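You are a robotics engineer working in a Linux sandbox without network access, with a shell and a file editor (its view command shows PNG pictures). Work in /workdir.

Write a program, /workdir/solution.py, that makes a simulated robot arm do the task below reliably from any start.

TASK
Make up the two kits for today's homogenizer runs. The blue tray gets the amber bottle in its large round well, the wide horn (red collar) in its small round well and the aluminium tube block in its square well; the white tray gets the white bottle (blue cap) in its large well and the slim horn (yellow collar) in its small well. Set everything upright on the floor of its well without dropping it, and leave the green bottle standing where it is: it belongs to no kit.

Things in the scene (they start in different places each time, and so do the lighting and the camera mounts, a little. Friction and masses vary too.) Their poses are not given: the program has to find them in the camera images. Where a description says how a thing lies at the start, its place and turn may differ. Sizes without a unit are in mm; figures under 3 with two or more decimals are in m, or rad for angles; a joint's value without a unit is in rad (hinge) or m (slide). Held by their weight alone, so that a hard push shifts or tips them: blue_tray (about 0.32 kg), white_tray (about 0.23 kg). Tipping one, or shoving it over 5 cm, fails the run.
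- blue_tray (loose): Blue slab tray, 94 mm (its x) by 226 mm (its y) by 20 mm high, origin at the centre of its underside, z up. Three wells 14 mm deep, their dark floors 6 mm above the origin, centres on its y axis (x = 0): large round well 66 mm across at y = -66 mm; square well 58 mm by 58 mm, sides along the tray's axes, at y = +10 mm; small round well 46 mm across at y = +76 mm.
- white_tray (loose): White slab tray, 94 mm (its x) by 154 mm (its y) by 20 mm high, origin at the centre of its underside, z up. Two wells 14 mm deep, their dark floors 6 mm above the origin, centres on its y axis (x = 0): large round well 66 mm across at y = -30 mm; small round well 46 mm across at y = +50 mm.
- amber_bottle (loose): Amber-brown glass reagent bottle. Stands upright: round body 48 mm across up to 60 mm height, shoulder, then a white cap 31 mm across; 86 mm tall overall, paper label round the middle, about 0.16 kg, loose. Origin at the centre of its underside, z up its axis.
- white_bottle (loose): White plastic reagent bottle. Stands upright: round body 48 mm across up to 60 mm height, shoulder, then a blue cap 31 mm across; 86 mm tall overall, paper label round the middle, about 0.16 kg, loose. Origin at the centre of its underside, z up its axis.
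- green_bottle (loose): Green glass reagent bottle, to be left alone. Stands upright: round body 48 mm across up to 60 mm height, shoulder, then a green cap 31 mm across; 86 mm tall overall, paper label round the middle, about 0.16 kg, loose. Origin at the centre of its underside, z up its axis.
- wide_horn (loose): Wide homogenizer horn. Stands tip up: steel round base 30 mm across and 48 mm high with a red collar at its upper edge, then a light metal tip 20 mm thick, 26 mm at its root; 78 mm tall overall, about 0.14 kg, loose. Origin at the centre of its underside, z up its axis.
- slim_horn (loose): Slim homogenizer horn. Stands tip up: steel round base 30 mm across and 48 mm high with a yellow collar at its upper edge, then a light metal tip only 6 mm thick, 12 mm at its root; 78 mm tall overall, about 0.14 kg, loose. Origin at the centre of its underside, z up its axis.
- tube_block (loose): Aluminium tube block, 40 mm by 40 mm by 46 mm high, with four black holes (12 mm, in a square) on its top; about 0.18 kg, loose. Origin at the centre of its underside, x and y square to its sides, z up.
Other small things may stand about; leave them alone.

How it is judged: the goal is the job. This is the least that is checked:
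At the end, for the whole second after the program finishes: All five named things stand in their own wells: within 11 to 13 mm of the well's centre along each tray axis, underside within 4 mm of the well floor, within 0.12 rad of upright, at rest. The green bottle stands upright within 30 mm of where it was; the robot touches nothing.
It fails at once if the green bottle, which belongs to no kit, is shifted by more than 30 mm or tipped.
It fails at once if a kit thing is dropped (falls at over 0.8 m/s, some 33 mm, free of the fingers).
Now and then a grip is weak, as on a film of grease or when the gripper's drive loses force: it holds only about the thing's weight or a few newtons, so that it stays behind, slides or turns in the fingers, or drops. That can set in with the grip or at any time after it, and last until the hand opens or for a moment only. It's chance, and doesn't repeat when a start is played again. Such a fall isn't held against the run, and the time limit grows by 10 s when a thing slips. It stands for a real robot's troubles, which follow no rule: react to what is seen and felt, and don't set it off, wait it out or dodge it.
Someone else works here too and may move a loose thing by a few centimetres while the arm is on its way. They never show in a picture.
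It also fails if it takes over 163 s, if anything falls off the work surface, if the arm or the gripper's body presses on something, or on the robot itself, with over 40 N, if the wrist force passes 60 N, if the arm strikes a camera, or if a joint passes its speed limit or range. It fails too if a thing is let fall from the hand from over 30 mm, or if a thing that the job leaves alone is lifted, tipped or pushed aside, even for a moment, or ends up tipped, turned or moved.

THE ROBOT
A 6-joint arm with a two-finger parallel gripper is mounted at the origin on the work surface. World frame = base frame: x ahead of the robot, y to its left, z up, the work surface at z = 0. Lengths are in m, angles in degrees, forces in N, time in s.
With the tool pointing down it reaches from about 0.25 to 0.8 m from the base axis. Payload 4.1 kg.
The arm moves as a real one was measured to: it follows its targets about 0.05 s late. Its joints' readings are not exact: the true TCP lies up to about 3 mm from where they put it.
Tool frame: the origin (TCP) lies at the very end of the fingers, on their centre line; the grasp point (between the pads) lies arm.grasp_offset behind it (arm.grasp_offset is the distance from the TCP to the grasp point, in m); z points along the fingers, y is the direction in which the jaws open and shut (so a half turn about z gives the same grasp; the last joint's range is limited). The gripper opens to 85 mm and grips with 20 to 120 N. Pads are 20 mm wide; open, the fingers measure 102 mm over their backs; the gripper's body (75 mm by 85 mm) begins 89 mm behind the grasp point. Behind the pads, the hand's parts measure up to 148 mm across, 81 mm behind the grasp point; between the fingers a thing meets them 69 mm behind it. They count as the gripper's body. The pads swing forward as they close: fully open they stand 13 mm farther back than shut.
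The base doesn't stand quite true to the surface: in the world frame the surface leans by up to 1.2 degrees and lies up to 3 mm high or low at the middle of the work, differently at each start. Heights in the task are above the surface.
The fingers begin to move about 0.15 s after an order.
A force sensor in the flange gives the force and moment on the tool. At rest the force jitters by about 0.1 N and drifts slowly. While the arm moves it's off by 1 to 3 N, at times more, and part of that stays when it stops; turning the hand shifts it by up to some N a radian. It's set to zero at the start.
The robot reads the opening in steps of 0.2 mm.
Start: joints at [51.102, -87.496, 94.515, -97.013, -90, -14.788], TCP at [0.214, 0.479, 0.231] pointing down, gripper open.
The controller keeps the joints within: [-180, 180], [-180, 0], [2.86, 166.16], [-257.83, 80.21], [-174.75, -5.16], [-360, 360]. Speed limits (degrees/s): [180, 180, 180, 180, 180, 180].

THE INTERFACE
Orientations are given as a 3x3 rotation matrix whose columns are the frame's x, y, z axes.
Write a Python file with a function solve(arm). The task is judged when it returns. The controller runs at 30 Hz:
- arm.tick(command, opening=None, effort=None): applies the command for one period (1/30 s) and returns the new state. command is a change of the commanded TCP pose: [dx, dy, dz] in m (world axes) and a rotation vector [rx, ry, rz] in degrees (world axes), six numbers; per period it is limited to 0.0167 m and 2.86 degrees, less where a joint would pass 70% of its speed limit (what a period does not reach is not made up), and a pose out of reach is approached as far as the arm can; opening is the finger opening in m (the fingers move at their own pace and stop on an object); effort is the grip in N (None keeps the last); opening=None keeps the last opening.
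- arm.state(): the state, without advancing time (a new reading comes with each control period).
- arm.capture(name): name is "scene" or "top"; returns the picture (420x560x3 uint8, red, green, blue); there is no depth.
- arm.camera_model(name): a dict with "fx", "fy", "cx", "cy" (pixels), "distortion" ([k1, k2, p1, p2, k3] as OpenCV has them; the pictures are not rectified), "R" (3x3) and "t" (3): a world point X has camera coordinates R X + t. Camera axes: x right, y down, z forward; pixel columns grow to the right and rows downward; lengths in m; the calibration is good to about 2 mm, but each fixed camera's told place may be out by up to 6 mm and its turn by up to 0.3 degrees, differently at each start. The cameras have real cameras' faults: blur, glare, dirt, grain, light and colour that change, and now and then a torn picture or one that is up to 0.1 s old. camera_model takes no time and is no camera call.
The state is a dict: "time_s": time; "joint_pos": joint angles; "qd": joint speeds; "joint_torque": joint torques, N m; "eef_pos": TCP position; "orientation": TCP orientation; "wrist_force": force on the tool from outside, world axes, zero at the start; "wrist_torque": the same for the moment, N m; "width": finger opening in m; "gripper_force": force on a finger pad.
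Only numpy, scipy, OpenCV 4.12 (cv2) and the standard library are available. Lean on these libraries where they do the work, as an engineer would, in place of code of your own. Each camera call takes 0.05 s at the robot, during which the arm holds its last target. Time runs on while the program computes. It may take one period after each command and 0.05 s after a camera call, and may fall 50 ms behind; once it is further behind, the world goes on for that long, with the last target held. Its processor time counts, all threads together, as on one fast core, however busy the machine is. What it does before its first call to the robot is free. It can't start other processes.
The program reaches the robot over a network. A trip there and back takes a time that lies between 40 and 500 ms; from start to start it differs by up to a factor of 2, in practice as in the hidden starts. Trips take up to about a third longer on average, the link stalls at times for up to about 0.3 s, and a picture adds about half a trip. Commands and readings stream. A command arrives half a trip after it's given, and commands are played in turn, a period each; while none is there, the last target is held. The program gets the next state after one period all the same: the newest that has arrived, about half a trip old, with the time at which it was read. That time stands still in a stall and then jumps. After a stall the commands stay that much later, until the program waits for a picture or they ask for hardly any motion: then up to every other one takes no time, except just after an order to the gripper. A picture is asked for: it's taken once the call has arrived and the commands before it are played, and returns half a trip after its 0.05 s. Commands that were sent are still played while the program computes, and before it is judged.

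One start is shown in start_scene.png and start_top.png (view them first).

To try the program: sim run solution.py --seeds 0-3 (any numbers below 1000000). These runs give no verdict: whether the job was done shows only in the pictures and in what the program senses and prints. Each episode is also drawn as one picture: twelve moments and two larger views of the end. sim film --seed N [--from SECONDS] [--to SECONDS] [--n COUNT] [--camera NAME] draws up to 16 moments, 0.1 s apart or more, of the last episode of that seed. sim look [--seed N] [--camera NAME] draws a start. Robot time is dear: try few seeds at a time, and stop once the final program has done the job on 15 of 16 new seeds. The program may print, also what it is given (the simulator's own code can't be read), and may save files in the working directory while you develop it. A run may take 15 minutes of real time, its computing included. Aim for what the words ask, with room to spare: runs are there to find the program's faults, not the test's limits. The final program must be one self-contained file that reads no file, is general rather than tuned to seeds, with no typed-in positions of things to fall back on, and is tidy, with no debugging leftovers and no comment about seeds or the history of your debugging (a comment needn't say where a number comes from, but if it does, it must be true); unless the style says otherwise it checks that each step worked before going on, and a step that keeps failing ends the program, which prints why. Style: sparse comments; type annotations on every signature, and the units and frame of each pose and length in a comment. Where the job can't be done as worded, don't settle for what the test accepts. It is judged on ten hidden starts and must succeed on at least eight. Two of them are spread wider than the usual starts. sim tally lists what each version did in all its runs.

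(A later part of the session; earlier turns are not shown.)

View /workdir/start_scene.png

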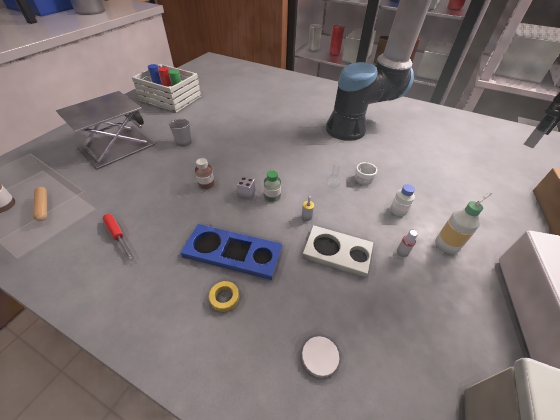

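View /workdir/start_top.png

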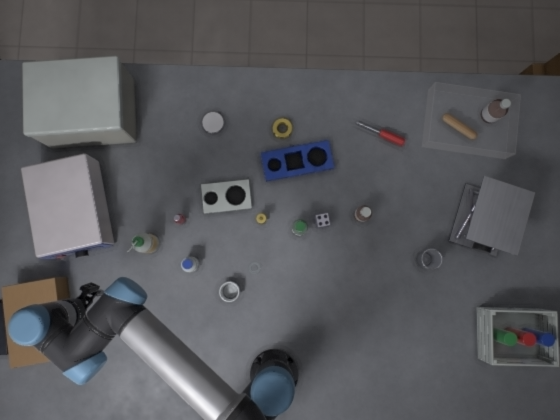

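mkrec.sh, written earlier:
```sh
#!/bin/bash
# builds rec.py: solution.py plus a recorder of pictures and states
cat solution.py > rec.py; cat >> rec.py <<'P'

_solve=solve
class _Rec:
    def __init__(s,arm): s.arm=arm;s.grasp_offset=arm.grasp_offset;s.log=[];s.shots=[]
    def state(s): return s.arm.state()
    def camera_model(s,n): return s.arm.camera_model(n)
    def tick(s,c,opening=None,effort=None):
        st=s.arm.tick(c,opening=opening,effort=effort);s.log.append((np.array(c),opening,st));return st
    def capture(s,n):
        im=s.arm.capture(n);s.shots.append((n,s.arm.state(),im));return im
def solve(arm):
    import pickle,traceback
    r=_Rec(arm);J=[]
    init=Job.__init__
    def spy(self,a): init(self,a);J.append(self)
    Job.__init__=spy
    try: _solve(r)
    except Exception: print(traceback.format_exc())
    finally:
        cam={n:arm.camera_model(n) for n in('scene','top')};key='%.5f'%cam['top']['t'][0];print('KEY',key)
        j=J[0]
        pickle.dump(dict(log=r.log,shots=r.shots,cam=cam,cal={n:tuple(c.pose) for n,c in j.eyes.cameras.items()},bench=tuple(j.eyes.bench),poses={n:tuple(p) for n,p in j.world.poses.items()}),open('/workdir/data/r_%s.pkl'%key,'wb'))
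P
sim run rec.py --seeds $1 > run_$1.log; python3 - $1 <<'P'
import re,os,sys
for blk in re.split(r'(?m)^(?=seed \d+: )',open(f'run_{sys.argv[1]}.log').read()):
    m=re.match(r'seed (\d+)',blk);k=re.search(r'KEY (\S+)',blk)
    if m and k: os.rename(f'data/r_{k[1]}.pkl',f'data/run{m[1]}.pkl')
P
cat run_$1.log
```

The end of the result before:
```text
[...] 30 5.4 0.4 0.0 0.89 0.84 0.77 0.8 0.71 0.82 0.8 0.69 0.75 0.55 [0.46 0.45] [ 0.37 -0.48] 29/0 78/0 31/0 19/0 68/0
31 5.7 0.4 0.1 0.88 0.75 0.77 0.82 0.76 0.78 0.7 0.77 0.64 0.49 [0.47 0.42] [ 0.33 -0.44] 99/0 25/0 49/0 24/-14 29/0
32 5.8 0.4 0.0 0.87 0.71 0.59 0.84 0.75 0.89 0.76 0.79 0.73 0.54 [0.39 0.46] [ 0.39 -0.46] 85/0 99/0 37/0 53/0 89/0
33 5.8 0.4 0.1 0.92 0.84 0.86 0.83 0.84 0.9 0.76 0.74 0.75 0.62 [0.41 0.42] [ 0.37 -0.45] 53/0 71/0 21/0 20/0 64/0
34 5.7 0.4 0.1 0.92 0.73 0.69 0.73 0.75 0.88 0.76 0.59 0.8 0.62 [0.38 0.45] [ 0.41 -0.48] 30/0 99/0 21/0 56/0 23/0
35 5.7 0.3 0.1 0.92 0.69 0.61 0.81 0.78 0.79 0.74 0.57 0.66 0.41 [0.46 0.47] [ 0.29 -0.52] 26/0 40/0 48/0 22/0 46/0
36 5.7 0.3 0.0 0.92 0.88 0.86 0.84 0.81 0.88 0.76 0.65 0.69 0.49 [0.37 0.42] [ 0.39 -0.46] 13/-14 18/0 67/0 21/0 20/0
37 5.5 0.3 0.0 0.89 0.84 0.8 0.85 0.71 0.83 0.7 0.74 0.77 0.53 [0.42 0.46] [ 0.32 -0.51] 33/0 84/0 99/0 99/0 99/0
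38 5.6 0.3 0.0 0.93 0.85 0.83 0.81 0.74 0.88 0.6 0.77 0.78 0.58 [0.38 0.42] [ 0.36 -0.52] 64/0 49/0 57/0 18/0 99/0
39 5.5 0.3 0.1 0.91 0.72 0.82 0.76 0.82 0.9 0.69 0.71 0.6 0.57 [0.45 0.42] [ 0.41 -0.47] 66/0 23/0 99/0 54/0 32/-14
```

```bash
cd /workdir; ./mkrec.sh 4-11 | grep -vE '^       [a-z_]* 0\.[0-9]+ \[|drawn|printed' | cut -c1-260
```

```text
seed 4: ran (115.88 s, 7.84 s of it while the program computed)
  peaks (forces smoothed over 0.04 s; joint_speed as a share of its limit): {'wrist_N': 23.87, 'joint_speed': 0.45}
       confirm wide_horn [0.1 0.  0. ] 11.65
       width 0.028 31.0
       align wide_horn -2.4 -90
       width 0.028 31.4
       align wide_horn -1.3 0
    tube_block room 0.03 [59.  0.]
       confirm tube_block [0.3 0.1 0. ] 26.0583
       width 0.0384 31.6
       tray [ 0.1 -0.   0. ] 0.243 [-12.  -0.] 0.038394000000000005 32.3083
       touch 2.0
       placed tube_block 0.65 [-0.4  0.6  0. ]
    wide_horn room 0.078 [30.  0.]
       confirm wide_horn [ 0.  -0.1  0. ] 43.375
       width 0.028 31.2
       tray [ 0. -0.  0.] 0.018 [50. -0.] 0.028026000000000002 49.9833
       touch -1.0
       placed wide_horn 0.57 [-0.2  0.6 -0. ]
    amber_bottle room 0.032 [40.  0.]
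       confirm amber_bottle [0.4 0.1 0. ] 61.9
       width 0.0465 31.3
       tray [0.1 0.1 0. ] 0.024 [40. -0.] 0.046494 69.2667
       touch -1.7
       placed amber_bottle 0.55 [0.1 0.4 0. ]
    slim_horn room 0.019 [-50.   0.]
       confirm slim_horn [-0.3  0.   0. ] 80.9917
       width 0.028 30.7
       tray [-0.1  0.2  0. ] 0.22 [40. -0.] 0.028026000000000002 88.1417
       touch 2.7
       placed slim_horn 0.63 [-0.4 -0.3  0. ]
    white_bottle room 0.228 [30.  0.]
       confirm white_bottle [0.5 0.4 0. ] 99.0167
       width 0.0465 30.6
       tray [0.1 0.4 0. ] 0.029 [40. -0.] 0.046494 105.0
       touch 1.4
       placed white_bottle 0.58 [ 0.2 -0.6 -0. ]
    Both kits are made up.
    KEY 0.00839 114.2
seed 5: ran (107.51 s, 8.24 s of it while the program computed)
  peaks (forces smoothed over 0.04 s; joint_speed as a share of its limit): {'wrist_N': 17.09, 'joint_speed': 0.51}
       confirm amber_bottle [-0.1  0.1  0. ] 11.7917
       width 0.0465 31.3
       align amber_bottle -3.3 -90
       width 0.0467 31.1
       align amber_bottle 1.2 0
    tube_block room 0.23 [76.  0.]
       confirm tube_block [-0.2 -0.6  0. ] 25.6167
       width 0.0382 33.0
       tray [0.  0.1 0. ] 0.077 [-6. -0.] 0.038232 31.9417
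       touch 2.1
       placed tube_block 0.67 [-0.1  0.  -0. ]
    wide_horn room 0.022 [0. 0.]
       confirm wide_horn [ 0.2 -0.   0. ] 41.625
       width 0.0279 30.8
       tray [-0.1  0.2  0. ] 0.023 [60. -0.] 0.027864 47.5333
       touch 2.0
       placed wide_horn 0.58 [-1.3  1.3  0. ]
    amber_bottle room 0.055 [0. 0.]
       confirm amber_bottle [-0.6 -0.1  0. ] 57.8583
       width 0.0465 31.2
       tray [-0.1  0.2  0. ] 0.018 [40. -0.] 0.046494 64.2917
       touch 2.5
       placed amber_bottle 0.61 [-2.3  1.1  0. ]
    slim_horn room 0.024 [-10. -14.]
       confirm slim_horn [-0.7 -0.1  0. ] 75.25
       width 0.0277 31.7
       tray [ 0. -0.  0.] 0.109 [  0. -14.] 0.027702 81.275
       touch 2.3
       placed slim_horn 0.67 [-0.8  0.9  0. ]
    white_bottle room 0.049 [10.  0.]
       confirm white_bottle [0.1 0.3 0. ] 91.5833
       width 0.0463 29.7
       tray [0.  0.1 0. ] 0.023 [30. -0.] 0.04617 97.4833
       touch 2.1
       placed white_bottle 0.61 [-0.3  0.4  0.1]
    Both kits are made up.
    KEY 0.00692 105.875
seed 6: ran (104.11 s, 8.22 s of it while the program computed)
  peaks (forces smoothed over 0.04 s; joint_speed as a share of its limit): {'wrist_N': 13.32, 'joint_speed': 0.5}
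       confirm white_bottle [0.1 0.2 0. ] 11.2083
       width 0.0467 30.1
       align white_bottle -8.0 -90
       width 0.0467 29.5
       align white_bottle 1.0 0
    tube_block room 0.094 [43.  0.]
       confirm tube_block [ 0.   0.2 -0. ] 22.95
       width 0.0386 29.9
       tray [ 0.1 -0.   0. ] 0.104 [-3. -0.] 0.038556 29.1
       touch 0.8
       placed tube_block 0.59 [-2.9  2.   0. ]
    wide_horn room 0.235 [40.  0.]
       confirm wide_horn [-0.  -0.2  0. ] 39.5333
       width 0.028 31.2
       tray [ 0.2 -0.   0. ] 0.019 [-70.  -0.] 0.028026000000000002 47.1
       touch 1.1
       placed wide_horn 0.49 [-3.8  2.7  0. ]
    amber_bottle room 0.033 [0. 0.]
       confirm amber_bottle [0.4 0.1 0. ] 57.4417
       width 0.0467 31.1
       tray [ 0.2 -0.   0. ] 0.022 [50. -0.] 0.046656 63.0833
       touch 0.4
       placed amber_bottle 0.54 [-1.5  3.6  0. ]
    slim_horn room 0.055 [0. 0.]
       confirm slim_horn [0.1 0.4 0. ] 73.35
       width 0.028 31.2
       tray [-0.1  0.4  0. ] 0.091 [40. -0.] 0.027540000000000002 78.8083
       touch 2.8
       placed slim_horn 0.64 [1.1 3.1 0. ]
    white_bottle room 0.23 [20.  0.]
       confirm white_bottle [0.5 0.1 0. ] 88.325
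       width 0.0463 31.1
       tray [0.1 0.5 0. ] 0.028 [40. -0.] 0.046332000000000005 93.65
       touch 0.7
       placed white_bottle 0.65 [ 0.9  1.  -0. ]
    Both kits are made up.
    KEY -0.01499 102.45
seed 7: ran (106.97 s, 8.94 s of it while the program computed)
  peaks (forces smoothed over 0.04 s; joint_speed as a share of its limit): {'wrist_N': 13.26, 'joint_speed': 0.54}
       confirm wide_horn [-0.1 -0.   0. ] 11.6333
       width 0.0279 31.1
       align wide_horn -0.1 -90
       width 0.028 31.0
       align wide_horn 0.1 0
    tube_block room 0.053 [-16.   0.]
       confirm tube_block [ 0.2 -0.1  0. ] 23.2917
       width 0.0384 31.4
       tray [ 0.  -0.1  0. ] 0.135 [82. -0.] 0.038394000000000005 29.2583
       touch 2.2
       placed tube_block 0.6 [-1.1  0.9  0. ]
    wide_horn room 0.071 [30.  0.]
       confirm wide_horn [-0. -0.  0.] 39.5833
       width 0.0279 30.9
       tray [ 0.1 -0.1  0. ] 0.021 [60. -0.] 0.027864 45.15
       touch 1.7
       placed wide_horn 0.61 [ 5.1  6.3 14.1]
       lost wide_horn 0.62 [ 0.709 -0.021  0.007] [0. 0. 1.]
    amber_bottle room 0.021 [-40.   0.]
       confirm amber_bottle [-0.1  0.   0. ] 56.2667
       width 0.0467 30.1
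       tray [-0.  0.  0.] 0.018 [40. -0.] 0.046494 63.1667
       touch 3.2
       placed amber_bottle 0.67 [-0.5 -0.   0. ]
    slim_horn room 0.024 [0. 0.]
       confirm slim_horn [-0.  0.  0.] 73.1
       width 0.0279 30.5
       tray [ 0.1 -0.1  0. ] 0.023 [-10.  -0.] 0.027864 78.6083
       touch 1.7
       placed slim_horn 0.72 [-0.4  0.8  0. ]
    white_bottle room 0.064 [40.  0.]
       confirm white_bottle [-0.2 -0.3  0. ] 89.8
       width 0.0465 31.7
       tray [ 0.2 -0.1  0. ] 0.021 [-30.  -0.] 0.046494 97.3417
       touch 1.1
       placed white_bottle 0.68 [-0.9  0.6  0.1]
    Both kits are made up.
    KEY 0.00377 105.3333
seed 8: ran (117.26 s, 8.67 s of it while the program computed)
  peaks (forces smoothed over 0.04 s; joint_speed as a share of its limit): {'wrist_N': 21.13, 'joint_speed': 0.53}; upsets: ['amber_bottle was moved 16 mm at 59.1 s']
       confirm wide_horn [0. 0. 0.] 12.0833
       width 0.0279 30.9
       align wide_horn -5.1 -90
       width 0.0279 30.9
       align wide_horn -3.4 0
    tube_block room 0.031 [-24.   0.]
       confirm tube_block [ 0.6 -0.2  0. ] 24.6333
       width 0.0384 31.4
       tray [-0.  -0.2  0. ] 0.219 [ 8. -0.] 0.038394000000000005 31.225
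       touch 2.7
       placed tube_block 0.74 [0.  0.4 0. ]
    wide_horn room 0.235 [10.  0.]
       confirm wide_horn [ 0. -0.  0.] 41.675
       width 0.0279 31.0
       tray [-0.  -0.1  0. ] 0.02 [-50.  -0.] 0.027864 48.3
       touch 2.1
       placed wide_horn 0.57 [-0.5  1.1 -0. ]
    amber_bottle room 0.02 [-40.   0.]
       confirm amber_bottle [ 9.3 12.9  0. ] 59.9333
    60 s: amber_bottle may have been moved
    amber_bottle room 0.018 [-60.   0.]
       confirm amber_bottle [ 0.3 -0.2  0. ] 66.8833
       width 0.0467 30.5
       tray [-0.  -0.2  0. ] 0.021 [-40.  -0.] 0.046656 72.8333
       touch 1.1
       placed amber_bottle 0.66 [-0.5 -0.8  0. ]
    slim_horn room 0.108 [0. 0.]
       confirm slim_horn [-0.2  0.1  0. ] 83.4333
       width 0.0279 30.8
       tray [0.3 0.3 0. ] 0.241 [30. -0.] 0.027864 89.775
       touch 0.3
       placed slim_horn 0.53 [-1.3 -0.1  0. ]
    white_bottle room 0.022 [70.  0.]
       confirm white_bottle [-0. -0.  0.] 100.9583
       width 0.0462 31.7
       tray [0.3 0.4 0. ] 0.023 [40. -0.] 0.04617 106.7583
       touch 1.2
       placed white_bottle 0.47 [-0.4 -0.8  0. ]
    Both kits are made up.
    KEY -0.02375 115.5583
seed 9: ran (117.51 s, 8.25 s of it while the program computed)
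  peaks (forces smoothed over 0.04 s; joint_speed as a share of its limit): {'wrist_N': 18.18, 'joint_speed': 0.46}; upsets: ['amber_bottle was moved 22 mm at 55.9 s']
       confirm tube_block [ 0.3 -0.2  0. ] 10.75
       width 0.0384 30.8
       align tube_block -2.1 -35
       width 0.0384 31.0
       align tube_block 3.5 55
    tube_block room 0.027 [-33.   0.]
       confirm tube_block [-0. -0.  0.] 23.1
       width 0.0384 30.2
       tray [-0.   0.1  0. ] 0.054 [ 8. -0.] 0.038394000000000005 28.975
       touch 3.2
       placed tube_block 0.6 [-0.9  1.1  0. ]
    wide_horn room 0.229 [0. 0.]
       confirm wide_horn [0.1 0.  0. ] 38.8167
       width 0.0279 31.0
       tray [-0.   0.1  0. ] 0.023 [80. -0.] 0.027864 45.4583
       touch 2.9
       placed wide_horn 0.53 [-0.8  1.9  0. ]
    amber_bottle room 0.051 [40.  0.]
       confirm amber_bottle [-20.1 -12.    0. ] 56.7667
    57 s: amber_bottle may have been moved
    amber_bottle room 0.031 [40.  0.]
       confirm amber_bottle [-0.9 -0.8  0. ] 63.8667
       width 0.0463 31.8
       tray [0.  0.1 0. ] 0.021 [60. -0.] 0.046332000000000005 70.275
       touch -1.3
       placed amber_bottle 0.52 [-1.4  2.8  0. ]
    slim_horn room 0.02 [30.  0.]
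       confirm slim_horn [-0.1  0.1  0. ] 82.125
       width 0.0277 31.1
       tray [ 0.  -0.2  0. ] 0.193 [ 0. -0.] 0.027702 88.5583
       touch 1.9
       placed slim_horn 0.62 [-1.5  1.8  0. ]
    white_bottle room 0.027 [30.  0.]
       confirm white_bottle [0.2 0.5 0. ] 99.7333
       width 0.0463 31.2
       tray [-0.  -0.2  0. ] 0.024 [-30.  -0.] 0.046332000000000005 106.4833
       touch -1.2
       placed white_bottle 0.61 [-1.2  1.8  0. ]
    Both kits are made up.
    KEY 0.01647 115.8167
seed 10: ran (112.17 s, 7.66 s of it while the program computed)
  peaks (forces smoothed over 0.04 s; joint_speed as a share of its limit): {'wrist_N': 24.83, 'joint_speed': 0.44}
       confirm slim_horn [ 0.  -0.1  0. ] 10.6
       width 0.028 30.9
       align slim_horn -2.5 -10
       width 0.028 30.7
       align slim_horn 3.6 80
    tube_block room 0.029 [ 73. -14.]
       confirm tube_block [ 0.  -0.1 -0. ] 25.2
       width 0.0384 31.5
       tray [ 0.  -0.1  0. ] 0.058 [-10. -14.] 0.038394000000000005 32.3417
       touch 0.7
       placed tube_block 0.62 [-0.7  1.1  0. ]
    wide_horn room 0.02 [-20.   0.]
       confirm wide_horn [0. 0. 0.] 43.3167
       width 0.028 30.7
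       tray [ 0.  -0.1 -0. ] 0.02 [50. -0.] 0.028026000000000002 49.9167
       touch 0.7
       placed wide_horn 0.54 [-0.5  0.5 -0. ]
    amber_bottle room 0.07 [30.  0.]
       confirm amber_bottle [-0.3  0.1  0. ] 60.9417
       width 0.0465 31.1
       tray [-0.1 -0.2  0. ] 0.02 [40. -0.] 0.046494 67.2333
       touch 0.4
       placed amber_bottle 0.58 [-0.5  0.7  0. ]
    slim_horn room 0.055 [20.  0.]
       confirm slim_horn [ 0. -0.  0.] 77.7583
       width 0.028 30.8
       tray [-0.   0.3  0. ] 0.234 [40. -0.] 0.028026000000000002 83.6417
       touch 0.9
       placed slim_horn 0.66 [-0.7  1.   0. ]
    white_bottle room 0.066 [0. 0.]
       confirm white_bottle [0.  0.1 0. ] 94.2333
       width 0.0465 30.5
       tray [0.1 0.3 0. ] 0.021 [50. -0.] 0.046332000000000005 101.1917
       touch 1.4
       placed white_bottle 0.63 [-0.9 -1.9  0. ]
    Both kits are made up.
    KEY -0.01905 110.4917
seed 11: ran (104.03 s, 8.68 s of it while the program computed)
  peaks (forces smoothed over 0.04 s; joint_speed as a share of its limit): {'wrist_N': 21.0, 'joint_speed': 0.45}
       confirm slim_horn [ 0.1 -0.   0. ] 11.7083
       width 0.0279 31.0
       align slim_horn 3.3 -90
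       width 0.0279 31.0
       align slim_horn -0.8 0
    tube_block room 0.034 [-57.   0.]
       confirm tube_block [ 0. -0.  0.] 24.2167
       width 0.0382 31.5
       tray [-0.1 -0.   0. ] 0.242 [-13.  -0.] 0.038232 29.3583
       touch 0.9
       placed tube_block 0.66 [-0.8  0.3 -0. ]
    wide_horn room 0.157 [10.  0.]
       confirm wide_horn [ 0.1 -0.   0. ] 38.8333
       width 0.0279 30.5
       tray [-0.1  0.1 -0. ] 0.023 [50. -0.] 0.027864 44.975
       touch 0.4
       placed wide_horn 0.45 [-0.6  1.5 -0. ]
    amber_bottle room 0.179 [30.  0.]
       confirm amber_bottle [-0.  0.  0.] 55.3083
       width 0.0463 30.8
       tray [ 0.1  0.  -0. ] 0.025 [40. -0.] 0.046332000000000005 61.55
       touch -0.2
       placed amber_bottle 0.57 [-0.8  0.5 -0. ]
    slim_horn room 0.237 [30.  0.]
       confirm slim_horn [-0.1 -0.1  0. ] 71.7917
       width 0.0279 31.1
       tray [-0.   0.2  0. ] 0.193 [50. -0.] 0.027864 77.075
       touch 1.2
       placed slim_horn 0.56 [-0.8  1.6 -0. ]
    white_bottle room 0.238 [40.  0.]
       confirm white_bottle [0.1 0.  0. ] 88.1583
       width 0.0462 32.5
       tray [-0.2  0.4  0. ] 0.037 [50. -0.] 0.04617 93.425
       touch 0.6
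       placed white_bottle 0.66 [-0.7  0.  -0. ]
    Both kits are made up.
    KEY 0.01986 102.375
8 run
```

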